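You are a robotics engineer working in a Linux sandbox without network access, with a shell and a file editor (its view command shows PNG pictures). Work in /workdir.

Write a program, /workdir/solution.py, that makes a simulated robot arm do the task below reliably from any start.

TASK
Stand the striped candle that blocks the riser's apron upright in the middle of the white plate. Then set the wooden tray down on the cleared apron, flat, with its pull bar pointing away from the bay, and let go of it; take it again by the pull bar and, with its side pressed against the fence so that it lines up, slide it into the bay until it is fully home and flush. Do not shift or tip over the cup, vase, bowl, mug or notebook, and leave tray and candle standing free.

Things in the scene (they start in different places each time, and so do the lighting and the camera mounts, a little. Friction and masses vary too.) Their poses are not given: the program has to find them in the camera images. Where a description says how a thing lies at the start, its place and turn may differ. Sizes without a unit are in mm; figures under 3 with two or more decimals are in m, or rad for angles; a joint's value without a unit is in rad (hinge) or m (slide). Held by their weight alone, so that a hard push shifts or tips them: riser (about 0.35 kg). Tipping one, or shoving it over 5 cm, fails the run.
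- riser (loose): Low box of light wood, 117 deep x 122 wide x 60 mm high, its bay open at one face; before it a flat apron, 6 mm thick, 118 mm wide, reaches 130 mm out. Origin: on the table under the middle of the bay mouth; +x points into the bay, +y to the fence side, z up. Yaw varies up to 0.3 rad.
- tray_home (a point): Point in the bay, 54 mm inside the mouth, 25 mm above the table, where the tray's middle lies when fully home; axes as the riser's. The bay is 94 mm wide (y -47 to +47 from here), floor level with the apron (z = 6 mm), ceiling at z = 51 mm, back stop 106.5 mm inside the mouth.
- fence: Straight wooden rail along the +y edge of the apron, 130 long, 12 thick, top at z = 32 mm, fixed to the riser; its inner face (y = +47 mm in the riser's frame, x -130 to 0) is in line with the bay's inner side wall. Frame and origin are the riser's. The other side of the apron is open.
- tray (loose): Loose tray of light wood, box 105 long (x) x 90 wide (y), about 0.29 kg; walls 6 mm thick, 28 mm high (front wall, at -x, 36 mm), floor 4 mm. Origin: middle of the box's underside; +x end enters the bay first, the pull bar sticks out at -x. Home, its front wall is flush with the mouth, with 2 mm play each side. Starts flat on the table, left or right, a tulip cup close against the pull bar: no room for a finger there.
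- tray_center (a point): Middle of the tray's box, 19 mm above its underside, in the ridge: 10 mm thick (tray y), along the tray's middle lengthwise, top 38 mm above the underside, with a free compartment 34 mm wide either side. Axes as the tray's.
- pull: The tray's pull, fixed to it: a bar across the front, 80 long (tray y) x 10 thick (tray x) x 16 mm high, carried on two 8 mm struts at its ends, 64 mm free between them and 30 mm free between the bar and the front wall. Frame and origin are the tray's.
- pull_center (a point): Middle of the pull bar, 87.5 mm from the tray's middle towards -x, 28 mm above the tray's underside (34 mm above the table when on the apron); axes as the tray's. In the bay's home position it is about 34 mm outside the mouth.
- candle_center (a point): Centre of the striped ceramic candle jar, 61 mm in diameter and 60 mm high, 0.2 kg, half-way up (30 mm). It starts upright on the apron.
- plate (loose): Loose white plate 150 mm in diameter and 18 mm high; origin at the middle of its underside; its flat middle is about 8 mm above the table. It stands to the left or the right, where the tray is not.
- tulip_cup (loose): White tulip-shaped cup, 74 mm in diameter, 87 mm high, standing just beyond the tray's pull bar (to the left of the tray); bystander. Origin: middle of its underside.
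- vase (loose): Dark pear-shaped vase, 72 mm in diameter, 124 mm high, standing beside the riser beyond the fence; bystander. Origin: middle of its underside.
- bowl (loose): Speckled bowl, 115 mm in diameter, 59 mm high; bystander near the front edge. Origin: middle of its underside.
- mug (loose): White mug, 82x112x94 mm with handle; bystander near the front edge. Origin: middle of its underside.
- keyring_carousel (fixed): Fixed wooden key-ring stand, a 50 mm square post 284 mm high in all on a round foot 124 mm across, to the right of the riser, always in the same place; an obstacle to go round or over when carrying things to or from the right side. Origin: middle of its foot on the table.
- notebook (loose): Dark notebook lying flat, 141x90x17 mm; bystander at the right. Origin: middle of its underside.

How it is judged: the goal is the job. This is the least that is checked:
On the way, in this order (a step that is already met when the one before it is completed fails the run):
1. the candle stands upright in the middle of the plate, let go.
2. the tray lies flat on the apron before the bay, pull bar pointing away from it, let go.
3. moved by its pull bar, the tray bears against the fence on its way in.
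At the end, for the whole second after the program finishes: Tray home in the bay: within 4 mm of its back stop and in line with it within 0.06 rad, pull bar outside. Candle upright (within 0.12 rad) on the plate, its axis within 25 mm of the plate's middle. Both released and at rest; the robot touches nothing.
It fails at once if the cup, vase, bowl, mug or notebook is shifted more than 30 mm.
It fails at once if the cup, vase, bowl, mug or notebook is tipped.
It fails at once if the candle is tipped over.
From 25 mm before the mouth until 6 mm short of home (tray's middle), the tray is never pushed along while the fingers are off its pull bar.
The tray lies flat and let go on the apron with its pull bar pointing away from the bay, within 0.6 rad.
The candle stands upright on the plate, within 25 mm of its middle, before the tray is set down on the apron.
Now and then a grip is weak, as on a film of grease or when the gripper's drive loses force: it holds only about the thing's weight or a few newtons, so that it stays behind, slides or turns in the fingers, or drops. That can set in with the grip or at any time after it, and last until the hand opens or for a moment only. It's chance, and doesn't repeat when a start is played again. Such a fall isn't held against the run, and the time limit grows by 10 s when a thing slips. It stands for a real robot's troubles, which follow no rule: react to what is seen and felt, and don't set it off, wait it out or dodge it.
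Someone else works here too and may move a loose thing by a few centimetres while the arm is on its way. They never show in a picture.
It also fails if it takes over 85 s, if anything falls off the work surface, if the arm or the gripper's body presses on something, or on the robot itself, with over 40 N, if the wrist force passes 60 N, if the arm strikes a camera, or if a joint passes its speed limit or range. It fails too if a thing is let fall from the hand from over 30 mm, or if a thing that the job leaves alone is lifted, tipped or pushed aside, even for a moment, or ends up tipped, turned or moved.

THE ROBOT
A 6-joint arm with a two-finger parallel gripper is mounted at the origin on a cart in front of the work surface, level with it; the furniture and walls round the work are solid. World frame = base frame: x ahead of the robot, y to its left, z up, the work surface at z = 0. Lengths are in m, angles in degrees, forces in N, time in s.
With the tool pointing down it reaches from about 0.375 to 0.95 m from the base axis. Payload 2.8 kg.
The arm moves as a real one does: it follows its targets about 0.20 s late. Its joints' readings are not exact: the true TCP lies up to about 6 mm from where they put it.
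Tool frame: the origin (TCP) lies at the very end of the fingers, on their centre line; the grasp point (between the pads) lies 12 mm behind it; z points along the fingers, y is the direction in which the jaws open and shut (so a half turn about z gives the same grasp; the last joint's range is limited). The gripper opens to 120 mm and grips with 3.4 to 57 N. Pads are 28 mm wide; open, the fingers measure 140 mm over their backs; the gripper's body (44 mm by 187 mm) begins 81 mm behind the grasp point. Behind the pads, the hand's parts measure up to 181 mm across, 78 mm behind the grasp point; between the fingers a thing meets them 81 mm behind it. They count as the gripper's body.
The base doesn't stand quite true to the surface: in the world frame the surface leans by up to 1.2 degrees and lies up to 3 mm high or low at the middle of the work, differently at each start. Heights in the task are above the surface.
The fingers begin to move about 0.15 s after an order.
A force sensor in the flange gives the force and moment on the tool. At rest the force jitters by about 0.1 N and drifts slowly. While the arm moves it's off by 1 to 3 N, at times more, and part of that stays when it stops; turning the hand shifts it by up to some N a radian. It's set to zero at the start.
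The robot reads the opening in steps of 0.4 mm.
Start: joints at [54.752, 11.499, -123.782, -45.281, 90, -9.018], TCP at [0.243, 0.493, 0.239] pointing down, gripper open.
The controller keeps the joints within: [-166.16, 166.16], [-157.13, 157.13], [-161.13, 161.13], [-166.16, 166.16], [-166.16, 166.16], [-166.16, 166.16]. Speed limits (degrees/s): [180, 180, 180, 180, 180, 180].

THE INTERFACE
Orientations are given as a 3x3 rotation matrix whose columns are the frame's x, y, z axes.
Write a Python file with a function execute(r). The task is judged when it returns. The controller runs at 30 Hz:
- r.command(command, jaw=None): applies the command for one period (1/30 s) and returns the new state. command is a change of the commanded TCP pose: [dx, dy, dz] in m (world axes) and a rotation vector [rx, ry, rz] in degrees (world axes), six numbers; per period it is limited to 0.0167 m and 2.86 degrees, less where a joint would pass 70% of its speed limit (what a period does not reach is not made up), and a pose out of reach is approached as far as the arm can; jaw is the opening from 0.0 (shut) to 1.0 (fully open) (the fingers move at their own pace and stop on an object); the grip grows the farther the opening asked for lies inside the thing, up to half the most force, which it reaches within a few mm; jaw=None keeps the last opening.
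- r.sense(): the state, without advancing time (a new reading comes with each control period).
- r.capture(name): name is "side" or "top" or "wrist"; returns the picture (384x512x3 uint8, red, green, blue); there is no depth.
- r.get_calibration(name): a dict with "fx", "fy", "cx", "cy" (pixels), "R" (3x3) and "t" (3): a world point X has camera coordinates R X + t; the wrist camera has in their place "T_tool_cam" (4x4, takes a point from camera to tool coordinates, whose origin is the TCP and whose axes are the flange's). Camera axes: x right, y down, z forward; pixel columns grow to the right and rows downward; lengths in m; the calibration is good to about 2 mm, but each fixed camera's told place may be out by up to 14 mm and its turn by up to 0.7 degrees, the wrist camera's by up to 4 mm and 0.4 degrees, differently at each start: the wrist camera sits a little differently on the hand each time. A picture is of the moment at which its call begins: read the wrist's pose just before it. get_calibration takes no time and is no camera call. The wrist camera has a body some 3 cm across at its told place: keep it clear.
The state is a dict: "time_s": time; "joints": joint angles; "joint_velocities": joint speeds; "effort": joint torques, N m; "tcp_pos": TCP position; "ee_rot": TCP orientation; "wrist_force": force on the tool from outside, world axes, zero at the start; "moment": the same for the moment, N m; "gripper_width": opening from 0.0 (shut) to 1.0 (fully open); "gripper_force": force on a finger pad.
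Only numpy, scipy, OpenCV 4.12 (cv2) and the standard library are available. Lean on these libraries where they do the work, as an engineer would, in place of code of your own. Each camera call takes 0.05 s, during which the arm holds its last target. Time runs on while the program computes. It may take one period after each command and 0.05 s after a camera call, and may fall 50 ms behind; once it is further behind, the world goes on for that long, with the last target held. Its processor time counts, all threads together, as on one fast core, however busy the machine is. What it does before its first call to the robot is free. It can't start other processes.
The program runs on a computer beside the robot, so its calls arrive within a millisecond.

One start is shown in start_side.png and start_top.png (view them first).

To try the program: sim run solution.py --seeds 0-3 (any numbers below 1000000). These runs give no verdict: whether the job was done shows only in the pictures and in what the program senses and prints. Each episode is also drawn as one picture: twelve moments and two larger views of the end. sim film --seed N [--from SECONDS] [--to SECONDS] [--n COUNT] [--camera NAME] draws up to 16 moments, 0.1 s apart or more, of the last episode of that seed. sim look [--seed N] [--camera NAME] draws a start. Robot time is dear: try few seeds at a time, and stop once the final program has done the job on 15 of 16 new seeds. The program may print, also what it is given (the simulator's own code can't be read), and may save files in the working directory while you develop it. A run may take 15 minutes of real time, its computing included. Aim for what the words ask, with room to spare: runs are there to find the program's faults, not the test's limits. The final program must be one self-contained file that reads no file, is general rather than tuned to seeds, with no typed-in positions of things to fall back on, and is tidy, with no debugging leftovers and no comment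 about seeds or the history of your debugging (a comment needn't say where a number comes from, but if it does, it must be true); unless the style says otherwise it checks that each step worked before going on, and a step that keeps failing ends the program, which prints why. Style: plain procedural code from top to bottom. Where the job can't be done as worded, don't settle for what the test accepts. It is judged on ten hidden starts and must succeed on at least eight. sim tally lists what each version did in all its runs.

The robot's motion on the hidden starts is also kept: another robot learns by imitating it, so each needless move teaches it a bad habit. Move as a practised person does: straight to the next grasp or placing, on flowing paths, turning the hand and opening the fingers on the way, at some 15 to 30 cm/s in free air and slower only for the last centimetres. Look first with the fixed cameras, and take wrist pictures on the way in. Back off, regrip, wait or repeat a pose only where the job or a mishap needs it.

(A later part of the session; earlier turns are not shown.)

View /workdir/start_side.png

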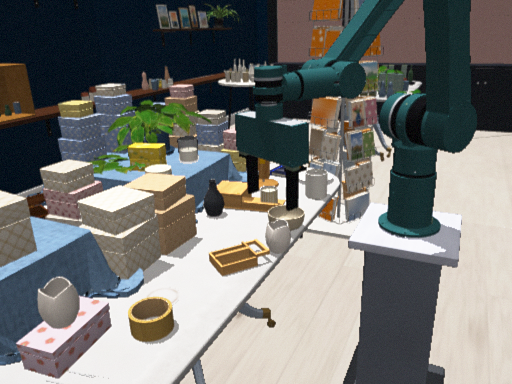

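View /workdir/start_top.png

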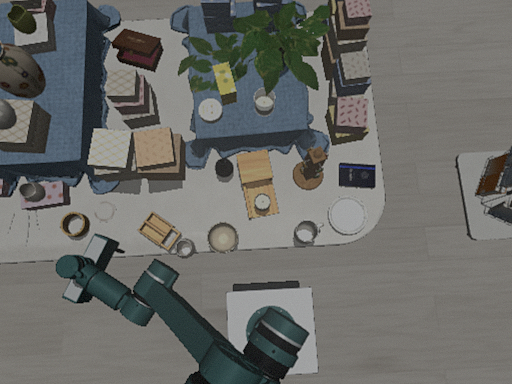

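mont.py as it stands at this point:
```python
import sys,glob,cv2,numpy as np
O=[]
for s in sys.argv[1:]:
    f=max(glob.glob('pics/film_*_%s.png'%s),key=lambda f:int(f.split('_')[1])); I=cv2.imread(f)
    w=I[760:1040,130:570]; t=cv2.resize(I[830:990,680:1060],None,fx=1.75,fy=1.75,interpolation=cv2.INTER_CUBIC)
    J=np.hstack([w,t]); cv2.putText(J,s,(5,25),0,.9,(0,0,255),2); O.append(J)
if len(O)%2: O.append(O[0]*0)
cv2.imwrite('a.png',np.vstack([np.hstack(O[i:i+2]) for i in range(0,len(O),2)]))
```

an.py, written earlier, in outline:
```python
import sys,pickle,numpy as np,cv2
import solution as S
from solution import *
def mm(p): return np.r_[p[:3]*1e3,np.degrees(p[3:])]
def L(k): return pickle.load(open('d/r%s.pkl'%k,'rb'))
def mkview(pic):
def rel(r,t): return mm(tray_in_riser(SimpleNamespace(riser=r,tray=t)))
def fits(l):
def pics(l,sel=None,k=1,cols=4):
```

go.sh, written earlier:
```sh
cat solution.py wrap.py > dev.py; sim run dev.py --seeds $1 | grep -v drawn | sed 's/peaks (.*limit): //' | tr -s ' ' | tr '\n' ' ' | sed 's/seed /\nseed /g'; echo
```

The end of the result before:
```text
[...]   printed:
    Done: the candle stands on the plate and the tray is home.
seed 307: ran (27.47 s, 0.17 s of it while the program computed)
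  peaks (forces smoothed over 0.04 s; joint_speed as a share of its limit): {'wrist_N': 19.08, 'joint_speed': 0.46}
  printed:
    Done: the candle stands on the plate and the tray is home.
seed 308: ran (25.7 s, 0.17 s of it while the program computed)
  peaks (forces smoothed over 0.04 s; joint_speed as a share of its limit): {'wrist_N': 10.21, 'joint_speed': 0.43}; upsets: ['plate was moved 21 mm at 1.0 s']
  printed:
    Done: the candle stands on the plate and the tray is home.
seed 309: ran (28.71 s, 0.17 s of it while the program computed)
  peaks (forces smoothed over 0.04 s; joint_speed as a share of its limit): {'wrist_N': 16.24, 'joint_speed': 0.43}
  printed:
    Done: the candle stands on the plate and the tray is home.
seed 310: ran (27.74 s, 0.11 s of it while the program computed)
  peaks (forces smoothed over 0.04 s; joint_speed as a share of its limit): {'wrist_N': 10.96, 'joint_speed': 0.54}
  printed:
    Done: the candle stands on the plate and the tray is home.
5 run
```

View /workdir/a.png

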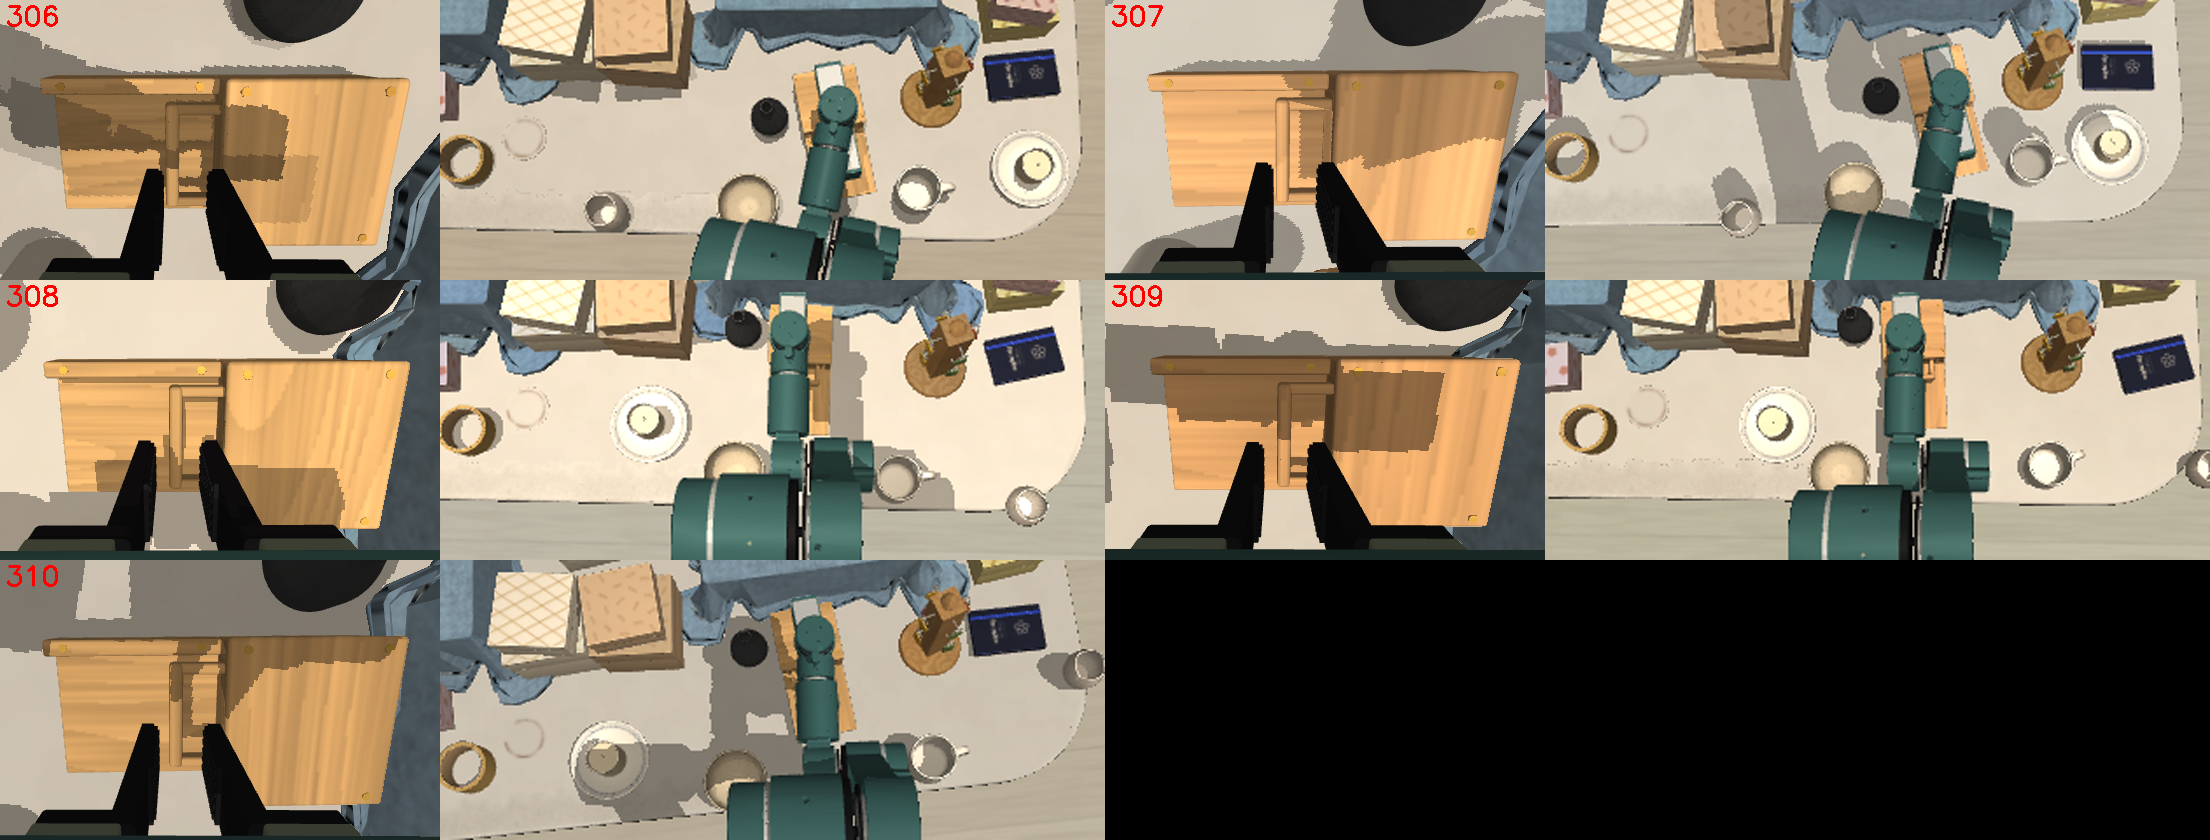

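```bash
cd /workdir && export OPENBLAS_NUM_THREADS=1; sim run solution.py --seeds 311-315 | grep -v drawn; python3 mont.py 311 312 313 314 315; sim tally | tail -8; md5sum solution.py
```

View /workdir/a.png

```text
seed 311: ran (27.82 s, 0.12 s of it while the program computed)
  peaks (forces smoothed over 0.04 s; joint_speed as a share of its limit): {'wrist_N': 13.42, 'joint_speed': 0.44}
  printed:
    Done: the candle stands on the plate and the tray is home.
seed 312: ran (28.16 s, 0.12 s of it while the program computed)
  peaks (forces smoothed over 0.04 s; joint_speed as a share of its limit): {'wrist_N': 14.69, 'joint_speed': 0.47}; upsets: ['plate was moved 31 mm at 6.2 s']
  printed:
    Done: the candle stands on the plate and the tray is home.
seed 313: ran (27.91 s, 0.16 s of it while the program computed)
  peaks (forces smoothed over 0.04 s; joint_speed as a share of its limit): {'wrist_N': 13.29, 'joint_speed': 0.43}; upsets: ['plate was moved 16 mm at 5.7 s']
  printed:
    Done: the candle stands on the plate and the tray is home.
seed 314: ran (26.86 s, 0.12 s of it while the program computed)
  peaks (forces smoothed over 0.04 s; joint_speed as a share of its limit): {'wrist_N': 13.67, 'joint_speed': 0.45}; upsets: ['plate was moved 18 mm at 6.2 s']
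  printed:
    Done: the candle stands on the plate and the tray is home.
seed 315: ran (27.8 s, 0.08 s of it while the program computed)
  peaks (forces smoothed over 0.04 s; joint_speed as a share of its limit): {'wrist_N': 35.89, 'joint_speed': 0.22}
  printed:
    Trying again: the candle is not seen standing in the middle of the plate.
    Trying again: the fingers closed to 0 mm, not 61.
    Trying again: the fingers closed to 0 mm, not 61.
    Trying again: the fingers closed to 0 mm, not 61.
    Trying again: the fingers closed to 0 mm, not 61.
    Stopped: the fingers closed to 0 mm, not 61.
5 run
version 16, drop.py: 1 runs, on seeds 5; peak wrist force 25 N, highest fall 33 mm, largest shift of a thing to be left alone 14 mm
version 17, drop.py: 1 runs, on seeds 9; peak wrist force 2 N, highest fall 34 mm, largest shift of a thing to be left alone 3 mm
version 18, dev.py: 6 runs, on seeds 100-105; peak wrist force 37 N, highest fall 0 mm, largest shift of a thing to be left alone 0 mm
version 19, dev.py: 3 runs, on seeds 101,103-104; peak wrist force 14 N, highest fall 0 mm, largest shift of a thing to be left alone 0 mm
version 20, solution.py: 4 runs, on seeds 200-203; peak wrist force 36 N, highest fall 0 mm, largest shift of a thing to be left alone 0 mm
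version 21, dev.py: 2 runs, on seeds 201,203; peak wrist force 38 N, highest fall 0 mm, largest shift of a thing to be left alone 0 mm
version 22, dev.py: 2 runs, on seeds 201,203; peak wrist force 13 N, highest fall 1 mm, largest shift of a thing to be left alone 0 mm
version 23, solution.py as it stands: 16 runs, on seeds 300-315; peak wrist force 36 N, highest fall 39 mm, largest shift of a thing to be left alone 253 mm
590cc0c9c44e486506fd60f5b5ed98d8  solution.py
```

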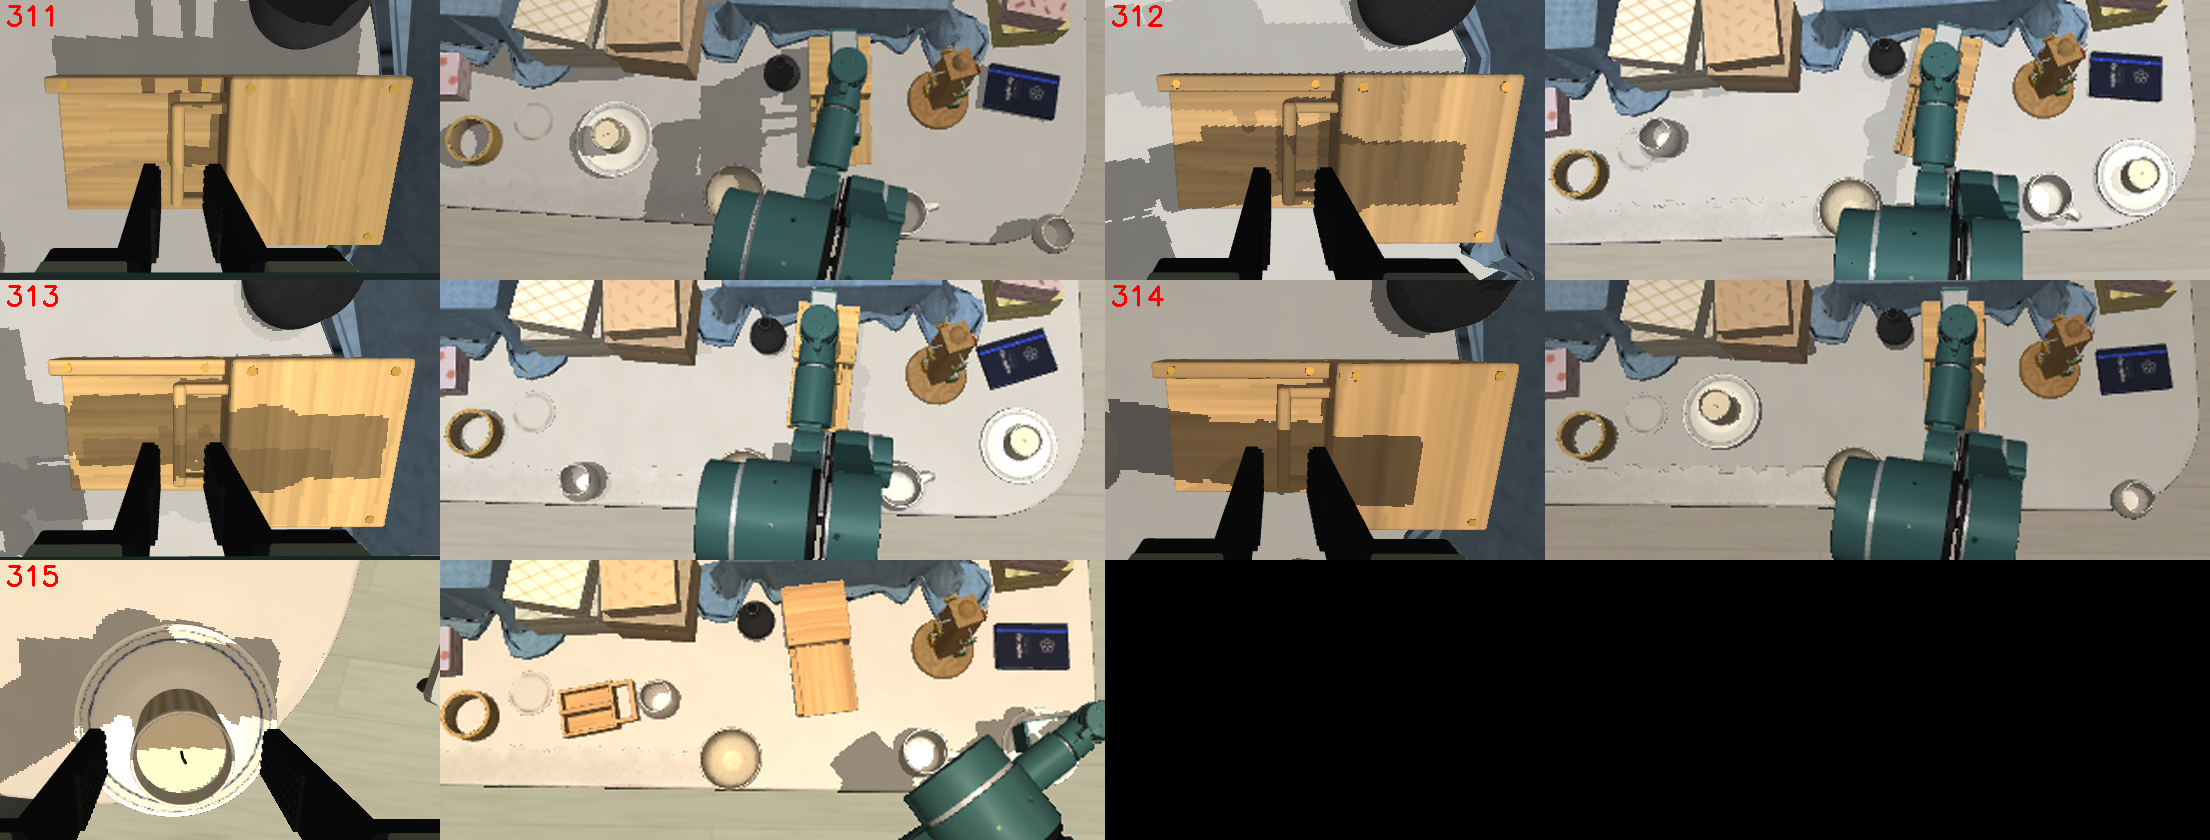

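```bash
cd /workdir && ls pics | grep _315; cp pics/$(ls pics | grep _315 | tail -1) b.png; sim tally --help | head
```

View /workdir/b.png

```text
film_77_315.png
usage: sim tally [-h] [program]

positional arguments:
  program

options:
  -h, --help  show this help message and exit
```

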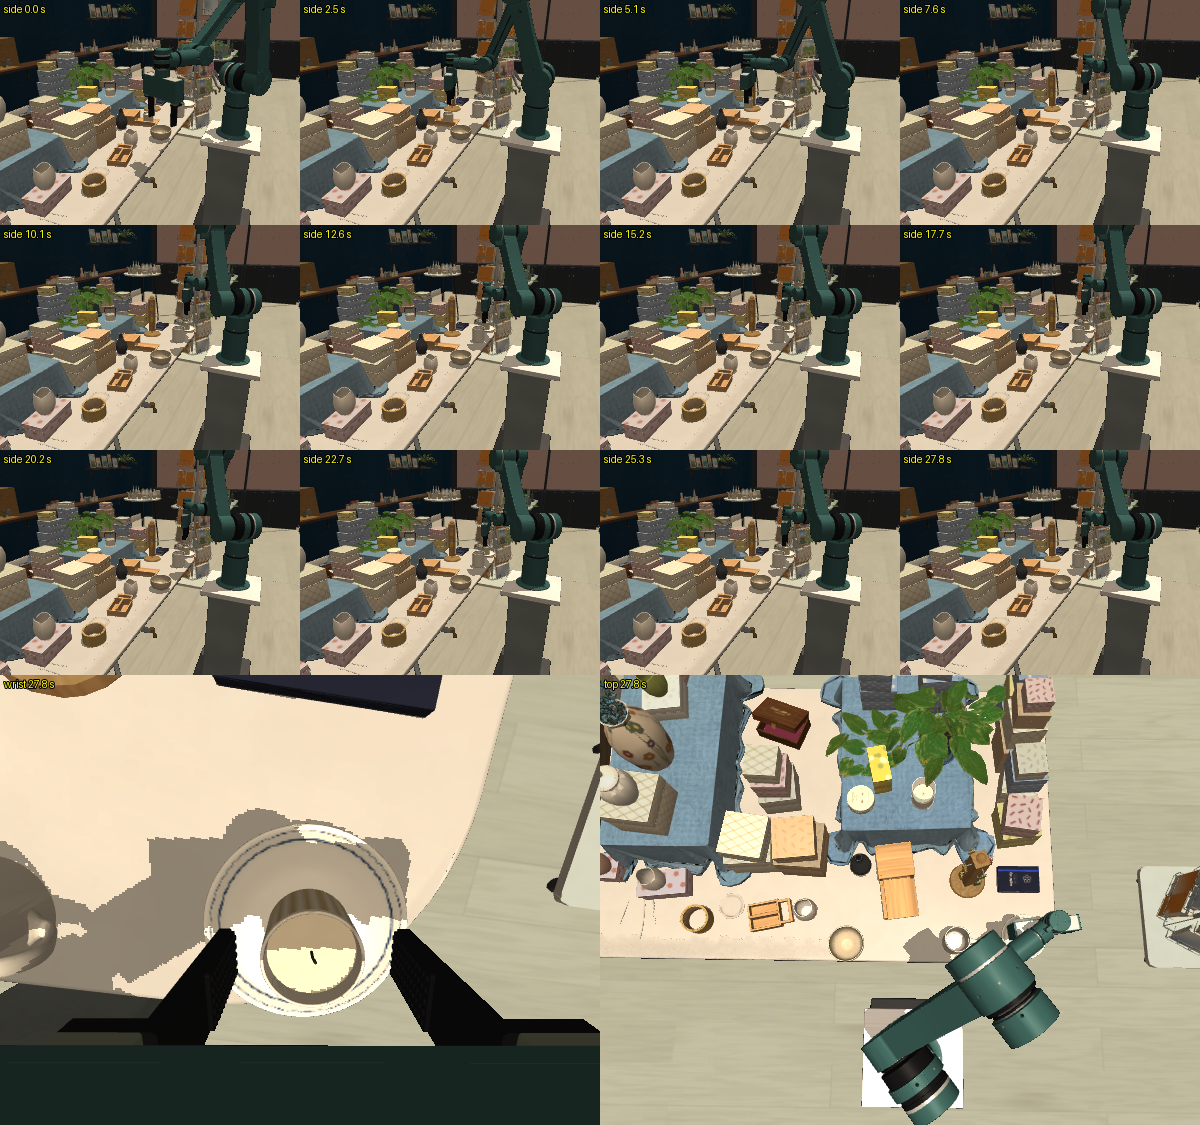

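```bash
cd /workdir && for s in $(seq 300 315); do sim film --seed $s --camera top --n 2 | tail -1; done
```

```text
picture: /workdir/pics/part_1_300.png
picture: /workdir/pics/part_2_301.png
picture: /workdir/pics/part_3_302.png
picture: /workdir/pics/part_4_303.png
picture: /workdir/pics/part_5_304.png
picture: /workdir/pics/part_6_305.png
picture: /workdir/pics/part_7_306.png
picture: /workdir/pics/part_8_307.png
picture: /workdir/pics/part_9_308.png
picture: /workdir/pics/part_10_309.png
picture: /workdir/pics/part_11_310.png
picture: /workdir/pics/part_12_311.png
picture: /workdir/pics/part_13_312.png
picture: /workdir/pics/part_14_313.png
picture: /workdir/pics/part_15_314.png
picture: /workdir/pics/part_16_315.png
```

```bash
cd /workdir && python3 -c "
import cv2,numpy as np
O=[]
for i,s in enumerate(range(300,316)):
  I=cv2.imread('pics/part_%d_%d.png'%(i+1,s)); 
  if i==0: print(I.shape)
  h,w=I.shape[:2]; w0=int(h*4/3); a,b=I[:,:w0],I[:,w0:2*w0]
  c=lambda x:cv2.resize(x[int(h*.3):int(h*.72),:int(w0*.86)],(516,189))
  J=np.hstack([c(a),c(b)]); cv2.putText(J,str(s),(5,25),0,.9,(0,0,255),2); O.append(J)
cv2.imwrite('a.png',np.vstack([np.hstack(O[i:i+2]) for i in range(0,16,2)]))"
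```

View /workdir/a.png

```text
(450, 1200, 3)
```

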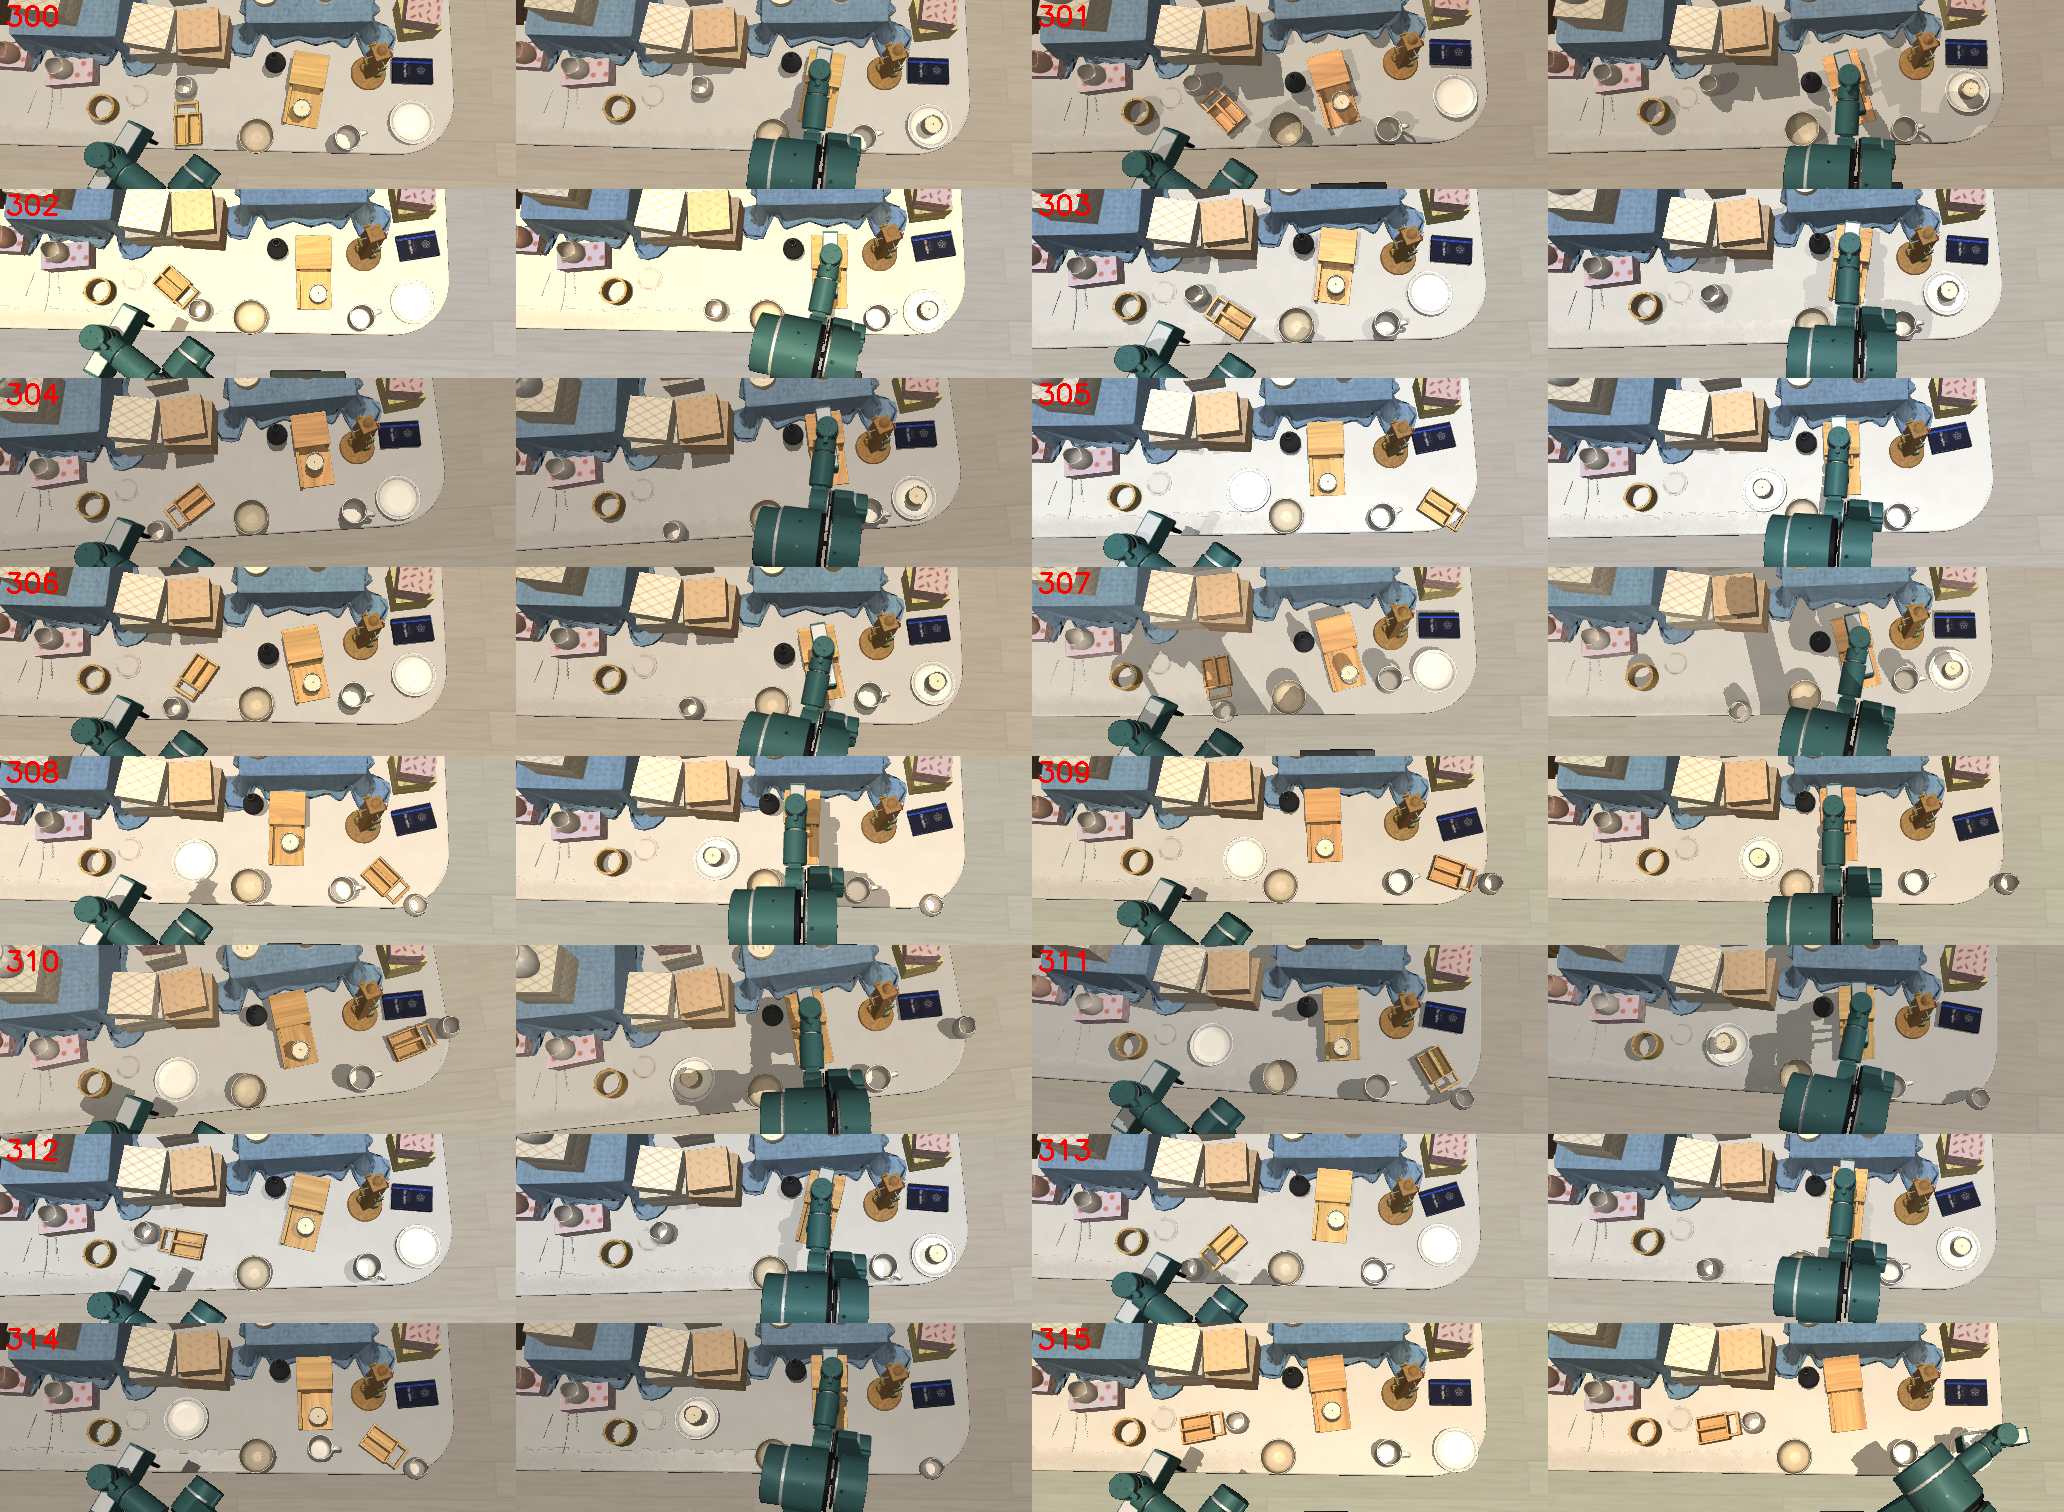

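```bash
cd /workdir && sim look --seed 305 --camera top | tail -1; sim film --seed 305 --from 0 --to 0.6 --n 4 --camera side | tail -1; cp pics/part_6_305.png b.png; ls -t pics | head -3; ls pics | grep film.*305
```

View /workdir/b.png

```text
picture: /workdir/pics/look_43.png
picture: /workdir/pics/part_17_305.png
part_17_305.png
look_43.png
part_16_315.png
film_67_305.png
```

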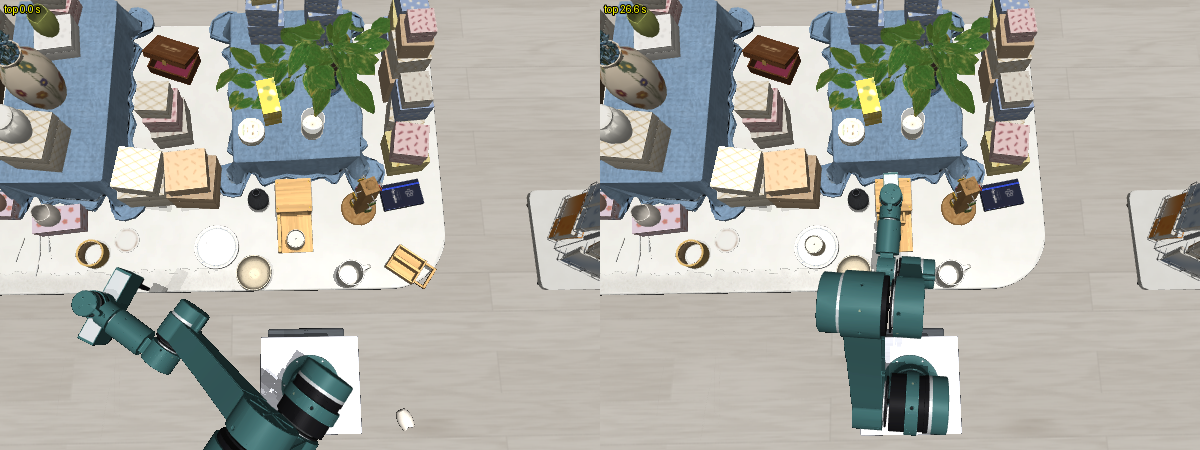

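```bash
cd /workdir && sim film --seed 315 --from 3.5 --to 11 --n 16 --camera wrist | tail -1; cp pics/$(ls -t pics | head -1) b.png
```

View /workdir/b.png

```text
picture: /workdir/pics/part_18_315.png
```

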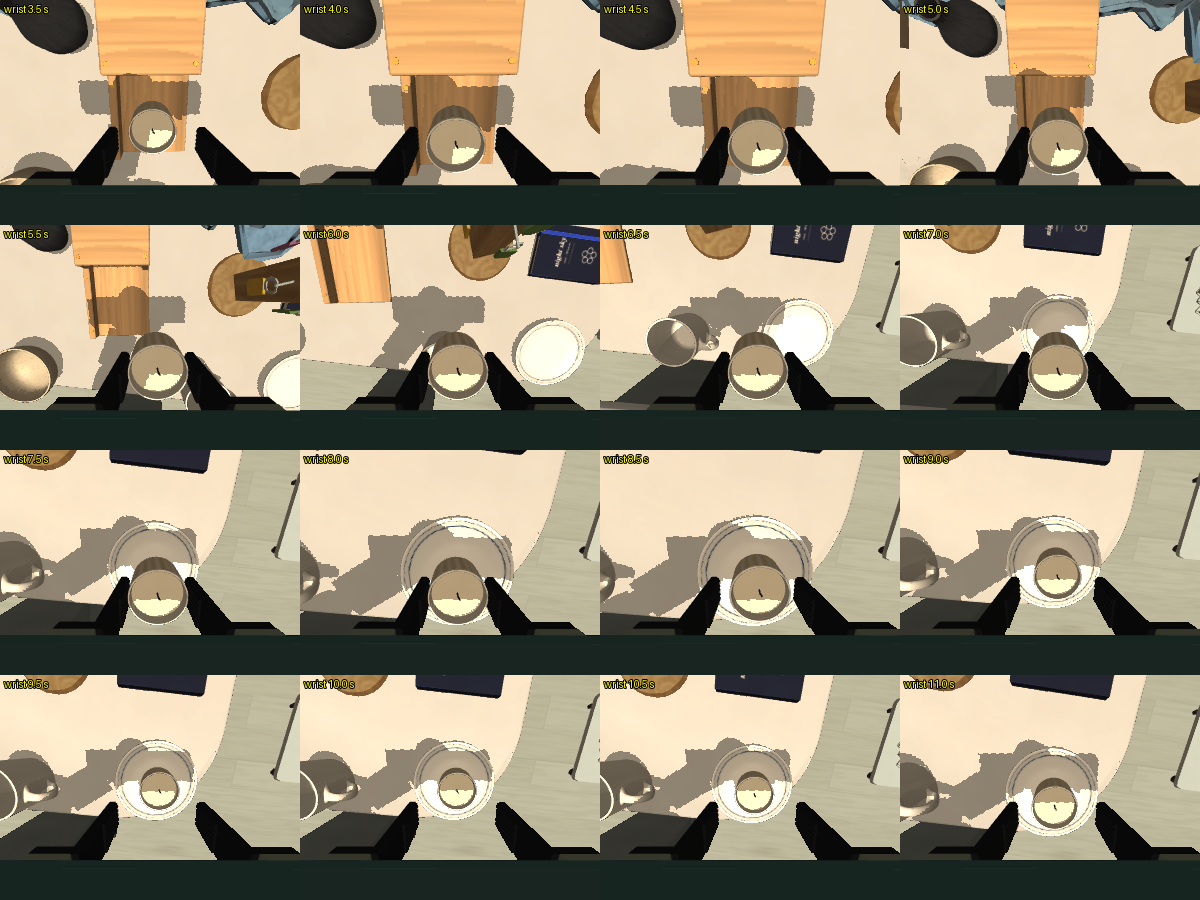

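```bash
cd /workdir && export OPENBLAS_NUM_THREADS=1; cp solution.py v23.py; sh go.sh 315 | tail -2; sim tally | tail -2; python3 -c "
from an import *
l=L(48); print(' '.join('%s@%.1f'%(n,t) for t,n in l['ev'])); fits(l); pics(l,sel=[1,2,3,4,5,6,7,8,9],k=1,cols=3)
T=l['ticks']; f=[np.linalg.norm(x[2]['wrist_force']) for x in T]; i=np.argmax(f); ticks(l,T[i][2]['time_s']-.5,T[i][2]['time_s']+.2)" | head -90
```

View /workdir/a.png

```text

seed 315: ran (28.16 s, 0.24 s of it while the program computed)  {'wrist_N': 9.43, 'joint_speed': 0.22}  printed:  Trying again: the candle is not seen standing in the middle of the plate.  Trying again: the fingers closed to 0 mm, not 61.  Trying again: the fingers closed to 0 mm, not 61.  Trying again: the fingers closed to 0 mm, not 61.  Trying again: the fingers closed to 0 mm, not 61.  Stopped: the fingers closed to 0 mm, not 61.  log 48 1 run 
version 23, solution.py as it stands: 16 runs, on seeds 300-315; peak wrist force 36 N, highest fall 39 mm, largest shift of a thing to be left alone 253 mm
version 24, dev.py: 1 runs, on seeds 315; peak wrist force 9 N, highest fall 0 mm, largest shift of a thing to be left alone 0 mm
pick_candle@0.0 reach_in@3.4 grip@4.1 place_candle@4.7 set_down@7.5 release@8.4 pick_candle@10.3 reach_in@10.9 grip@11.6 release@12.2 pick_candle@13.9 reach_in@14.4 grip@15.1 release@15.7 pick_candle@17.4 reach_in@17.9 grip@18.6 release@19.3 pick_candle@20.9 reach_in@21.4 grip@22.2 release@22.8 pick_candle@24.5 reach_in@25.0 grip@25.7 release@26.4
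1 2.1 pick_candl z171 C 0.40 [504.1  42.1  71.8] d [-0.8 -1.3  5.8] 
2 2.8 pick_candl z137 C 0.56 [504.4  44.1  66.3] d [-0.5 -0.7  0.3] 
2 2.8 pick_candl z137 R 0.97 [571.8  54.9  -7.3   7.8  -0.2   0.5] d [ 5.8  6.9 -7.3 -1.4] 
2 2.8 pick_candl z137 R 0.97 [571.9  54.9  -7.2   7.8  -0.1   0.5] d [-6.1 -2.1 -7.2 -1.4] 
3 6.5 place_cand z170 C 0.55 [ 393.4 -223.   212.4] d [ 5.9 -0.  17.6] 
3 6.5 place_cand z170 C 0.60 [ 388.1 -224.1  194.2] d [ 0.6 -1.2  9.3] 
3 6.5 place_cand z170 P 0.78 [ 393.5 -346.4   38.8] d [ 7.5 15.6 32.1] 
3 6.5 place_cand z170 P 0.76 [ 393.6 -346.4   39. ] d [ 2.6 15.6 32.3] 
3 6.5 place_cand z170 P 0.83 [ 383.2 -365.5   10.5] d [ 2.2 -3.5  3.8] 
4 7.3 place_cand z138 C 0.55 [ 384.7 -360.1  161.8] d [0.2 0.1 0.2] 
4 7.3 place_cand z138 C 0.62 [ 384.9 -360.4  162.2] d [ 0.5 -0.1 10.6] 
4 7.3 place_cand z138 P 0.98 [ 384.3 -363.8    8.2] d [3.  1.7 1.4] 
5 8.9 place_cand z 40 C 0.46 [ 387.2 -362.3   70.7] d [1.8 0.  5.2] 
6 10.0  z130 C 0.93 [ 389.8 -363.3   89.8] d [ 6.3  1.8 32.1] 
6 10.0  z130 C 0.94 [ 389.8 -363.3   90. ] d [0.4 0.3 7.2] 
6 10.0  z130 P 0.98 [ 384.2 -363.7    9.9] d [5.9 0.1 3.2] 
7 10.3 pick_candl z131 C 0.96 [ 389.8 -363.3   90. ] d [-3.  -1.5 -0. ] 
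7 10.3 pick_candl z131 R 0.00 [571.8  54.9  -7.3   7.8  -0.2   0.5] d [0. 0. 0. 0.] 
7 10.3 pick_candl z131 R 0.00 [571.8  54.9  -7.3  -4.3  -0.2   0.5] d [0. 0. 0. 0.] 
8 10.7 pick_candl z132 C 0.97 [ 390.1 -363.4   90.4] d [-2.7 -1.6  0.4] 
8 10.7 pick_candl z132 R 0.00 [571.8  54.9  -7.3   7.8  -0.2   0.5] d [0. 0. 0. 0.] 
8 10.7 pick_candl z132 R 0.00 [571.8  54.9  -7.3  -4.3  -0.2   0.5] d [0. 0. 0. 0.] 
9 13.6  z128 C 0.96 [ 390.9 -363.1   90.6] d [ 6.7  3.3 32.8] 
9 13.6  z128 C 0.96 [ 390.9 -363.1   90.7] d [0.8 0.4 8. ] 
9 13.6  z128 P 0.98 [ 384.4 -363.7    9.9] d [4.3 2.  3.2] 
10 13.9 pick_candl z131 C 0.93 [ 390.7 -363.2   90.1] d [-3.2 -1.6 -0.6] 
10 13.9 pick_candl z131 R 0.00 [571.8  54.9  -7.3   7.8  -0.2   0.5] d [0. 0. 0. 0.] 
10 13.9 pick_candl z131 R 0.00 [571.8  54.9  -7.3  -4.3  -0.2   0.5] d [0. 0. 0. 0.] 
11 14.2 pick_candl z132 C 0.94 [ 390.8 -363.1   90.7] d [-2.9 -1.4 -0. ] 
11 14.2 pick_candl z132 R 0.00 [571.8  54.9  -7.3   7.8  -0.2   0.5] d [0. 0. 0. 0.] 
11 14.2 pick_candl z132 R 0.00 [571.8  54.9  -7.3  -4.3  -0.2   0.5] d [0. 0. 0. 0.] 
12 17.1  z129 C 0.96 [ 391.  -363.    90.7] d [ 7.7  3.  33. ] 
12 17.1  z129 C 0.96 [ 391.1 -363.    91. ] d [0.3 0.1 8.2] 
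12 17.1  z129 P 1.00 [ 384.4 -363.7   10. ] d [ 6.  -0.   3.3] 
13 17.4 pick_candl z131 C 0.96 [ 390.8 -363.2   90.6] d [-3.3 -1.7 -0.4] 
13 17.4 pick_candl z131 R 0.00 [571.8  54.9  -7.3   7.8  -0.2   0.5] d [0. 0. 0. 0.] 
13 17.4 pick_candl z131 R 0.00 [571.8  54.9  -7.3  -4.3  -0.2   0.5] d [0. 0. 0. 0.] 
14 17.7 pick_candl z132 C 0.94 [ 391. -363.   91.] d [-2.9 -1.4 -0. ] 
14 17.7 pick_candl z132 R 0.00 [571.8  54.9  -7.3   7.8  -0.2   0.5] d [0. 0. 0. 0.] 
14 17.7 pick_candl z132 R 0.00 [571.8  54.9  -7.3  -4.3  -0.2   0.5] d [0. 0. 0. 0.] 
15 20.7  z129 C 0.94 [ 390.9 -363.    90.4] d [ 7.4  3.  32.7] 
15 20.7  z129 C 0.94 [ 390.9 -363.    90.6] d [-0.1  0.   7.8] 
15 20.7  z129 P 0.98 [ 384.4 -363.7    9.9] d [ 6.  -0.   3.2] 
16 20.9 pick_candl z131 C 0.94 [ 391.1 -363.    91.2] d [-2.8 -1.5  0.6] 
16 20.9 pick_candl z131 R 0.00 [571.8  54.9  -7.3   7.8  -0.2   0.5] d [0. 0. 0. 0.] 
16 20.9 pick_candl z131 R 0.00 [571.8  54.9  -7.3  -4.3  -0.2   0.5] d [0. 0. 0. 0.] 
17 21.3 pick_candl z132 C 0.94 [ 391.  -363.    90.7] d [-3.2 -1.6  0.1] 
17 21.3 pick_candl z132 R 0.00 [571.8  54.9  -7.3   7.8  -0.2   0.5] d [0. 0. 0. 0.] 
17 21.3 pick_candl z132 R 0.00 [571.8  54.9  -7.3  -4.3  -0.2   0.5] d [0. 0. 0. 0.] 
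18 24.2  z129 C 0.96 [ 391.  -363.1   90.6] d [ 7.5  3.  32.9] 
18 24.2  z129 C 0.96 [ 391.1 -363.1   90.8] d [ 0.1 -0.   8. ] 
18 24.2  z129 P 1.00 [ 384.4 -363.7   10. ] d [6.  0.  3.3] 
19 24.5 pick_candl z131 C 0.92 [ 391.  -363.1   90.9] d [-3.1 -1.5  0.1] 
19 24.5 pick_candl z131 R 0.00 [571.8  54.9  -7.3   7.8  -0.2   0.5] d [0. 0. 0. 0.] 
19 24.5 pick_candl z131 R 0.00 [571.8  54.9  -7.3  -4.3  -0.2   0.5] d [0. 0. 0. 0.] 
20 24.8 pick_candl z132 C 0.94 [ 391.  -363.1   90.9] d [-3.  -1.5  0.1] 
20 24.8 pick_candl z132 R 0.00 [571.8  54.9  -7.3   7.8  -0.2   0.5] d [0. 0. 0. 0.] 
20 24.8 pick_candl z132 R 0.00 [571.8  54.9  -7.3  -4.3  -0.2   0.5] d [0. 0. 0. 0.] 
7.99 set_down [ 383.4 -362.1   44.7    5.7] [ 2.7 -0.2 18.8] F [-3.1 -0.8 -2.1] w60.2 g28
8.03 set_down [ 383.4 -362.1   43.4    5.7] [ 2.3  0.3 16.4] F [-2.3 -0.5 -2.1] w60.2 g28
8.06 set_down [ 383.4 -362.1   42.6    5.7] [ 1.9  0.8 13.6] F [-2.  -0.8 -2.8] w60.2 g28
8.09 set_down [ 383.4 -362.1   42.1    5.7] [ 1.6  1.2 10.8] F [-1.4 -0.9 -1.9] w60.2 g28
8.12 set_down [ 383.4 -362.1   41.7    5.7] [1.3 1.6 8.4] F [-1.7 -0.1 -2.8] w60.2 g28
8.16 set_down [ 383.4 -362.1   41.3    5.7] [1.1 1.9 6.4] F [-2.   0.  -2.7] w60.2 g28
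8.19 set_down [ 383.4 -362.1   40.8    5.7] [0.9 2.1 5. ] F [-1.1 -0.6 -2. ] w60.2 g28
8.22 set_down [ 383.4 -362.1   40.4    5.7] [0.8 2.3 4. ] F [-1.  -1.2 -2.3] w60.2 g28
8.26 set_down [ 383.4 -362.1   40.     5.7] [0.8 2.3 3.3] F [-1.2 -0.5 -2.5] w60.2 g28
8.29 set_down [ 383.4 -362.1   39.6    5.7] [0.8 2.4 2.9] F [-1.6 -0.8 -1.7] w60.2 g28
8.32 set_down [ 383.4 -362.1   39.1    5.7] [0.7 2.4 2.6] F [-2.2 -0.8 -1.4] w60.2 g28
8.36 set_down [ 383.4 -362.1   38.7    5.7] [0.8 2.2 2.7] F [-2.4 -0.2  3.5] w60.2 g29
8.39 set_down [ 383.4 -362.1   38.3    5.7] [1.1 1.5 3.2] F [-1.6  0.1  3.3] w60.2 g29
8.43 release [ 383.4 -362.1   41.5    5.7] [ 1.5  0.9 -0. ] F [-3.   1.3  8. ] w60.2 g29
8.46 release [ 383.4 -362.1   41.5    5.7] [ 1.8  0.3 -0. ] F [-3.3  2.   9.9] w60.2 g29
8.49 release [ 383.4 -362.1   41.5    5.7] [ 2.  -0.1 -0. ] F [-2.5  1.7 10.5] w60.2 g29
8.53 release [ 383.4 -362.1   41.5    5.7] [ 2.  -0.2  0. ] F [-1.7  1.   7.9] w60.2 g29
8.56 release [ 383.4 -362.1   41.5    5.7] [ 1.6 -0.2 -0.2] F [-0.5 -0.8  2.1] w61.3 g0
8.59 release [ 383.4 -362.1   41.5    5.7] [ 1.1  0.2 -0.9] F [-1.  -0.2  0.5] w66.5 g0
8.62 release [ 383.4 -362.1   41.5    5.7] [ 0.5  0.5 -1.2] F [-3.4 -0.3 -0.6] w73.3 g0
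8.66 release [ 383.4 -362.1   41.5    5.7] [ 1.1 -0.  -0.7] F [-1.8 -0.8  0.5] w77.7 g0
```

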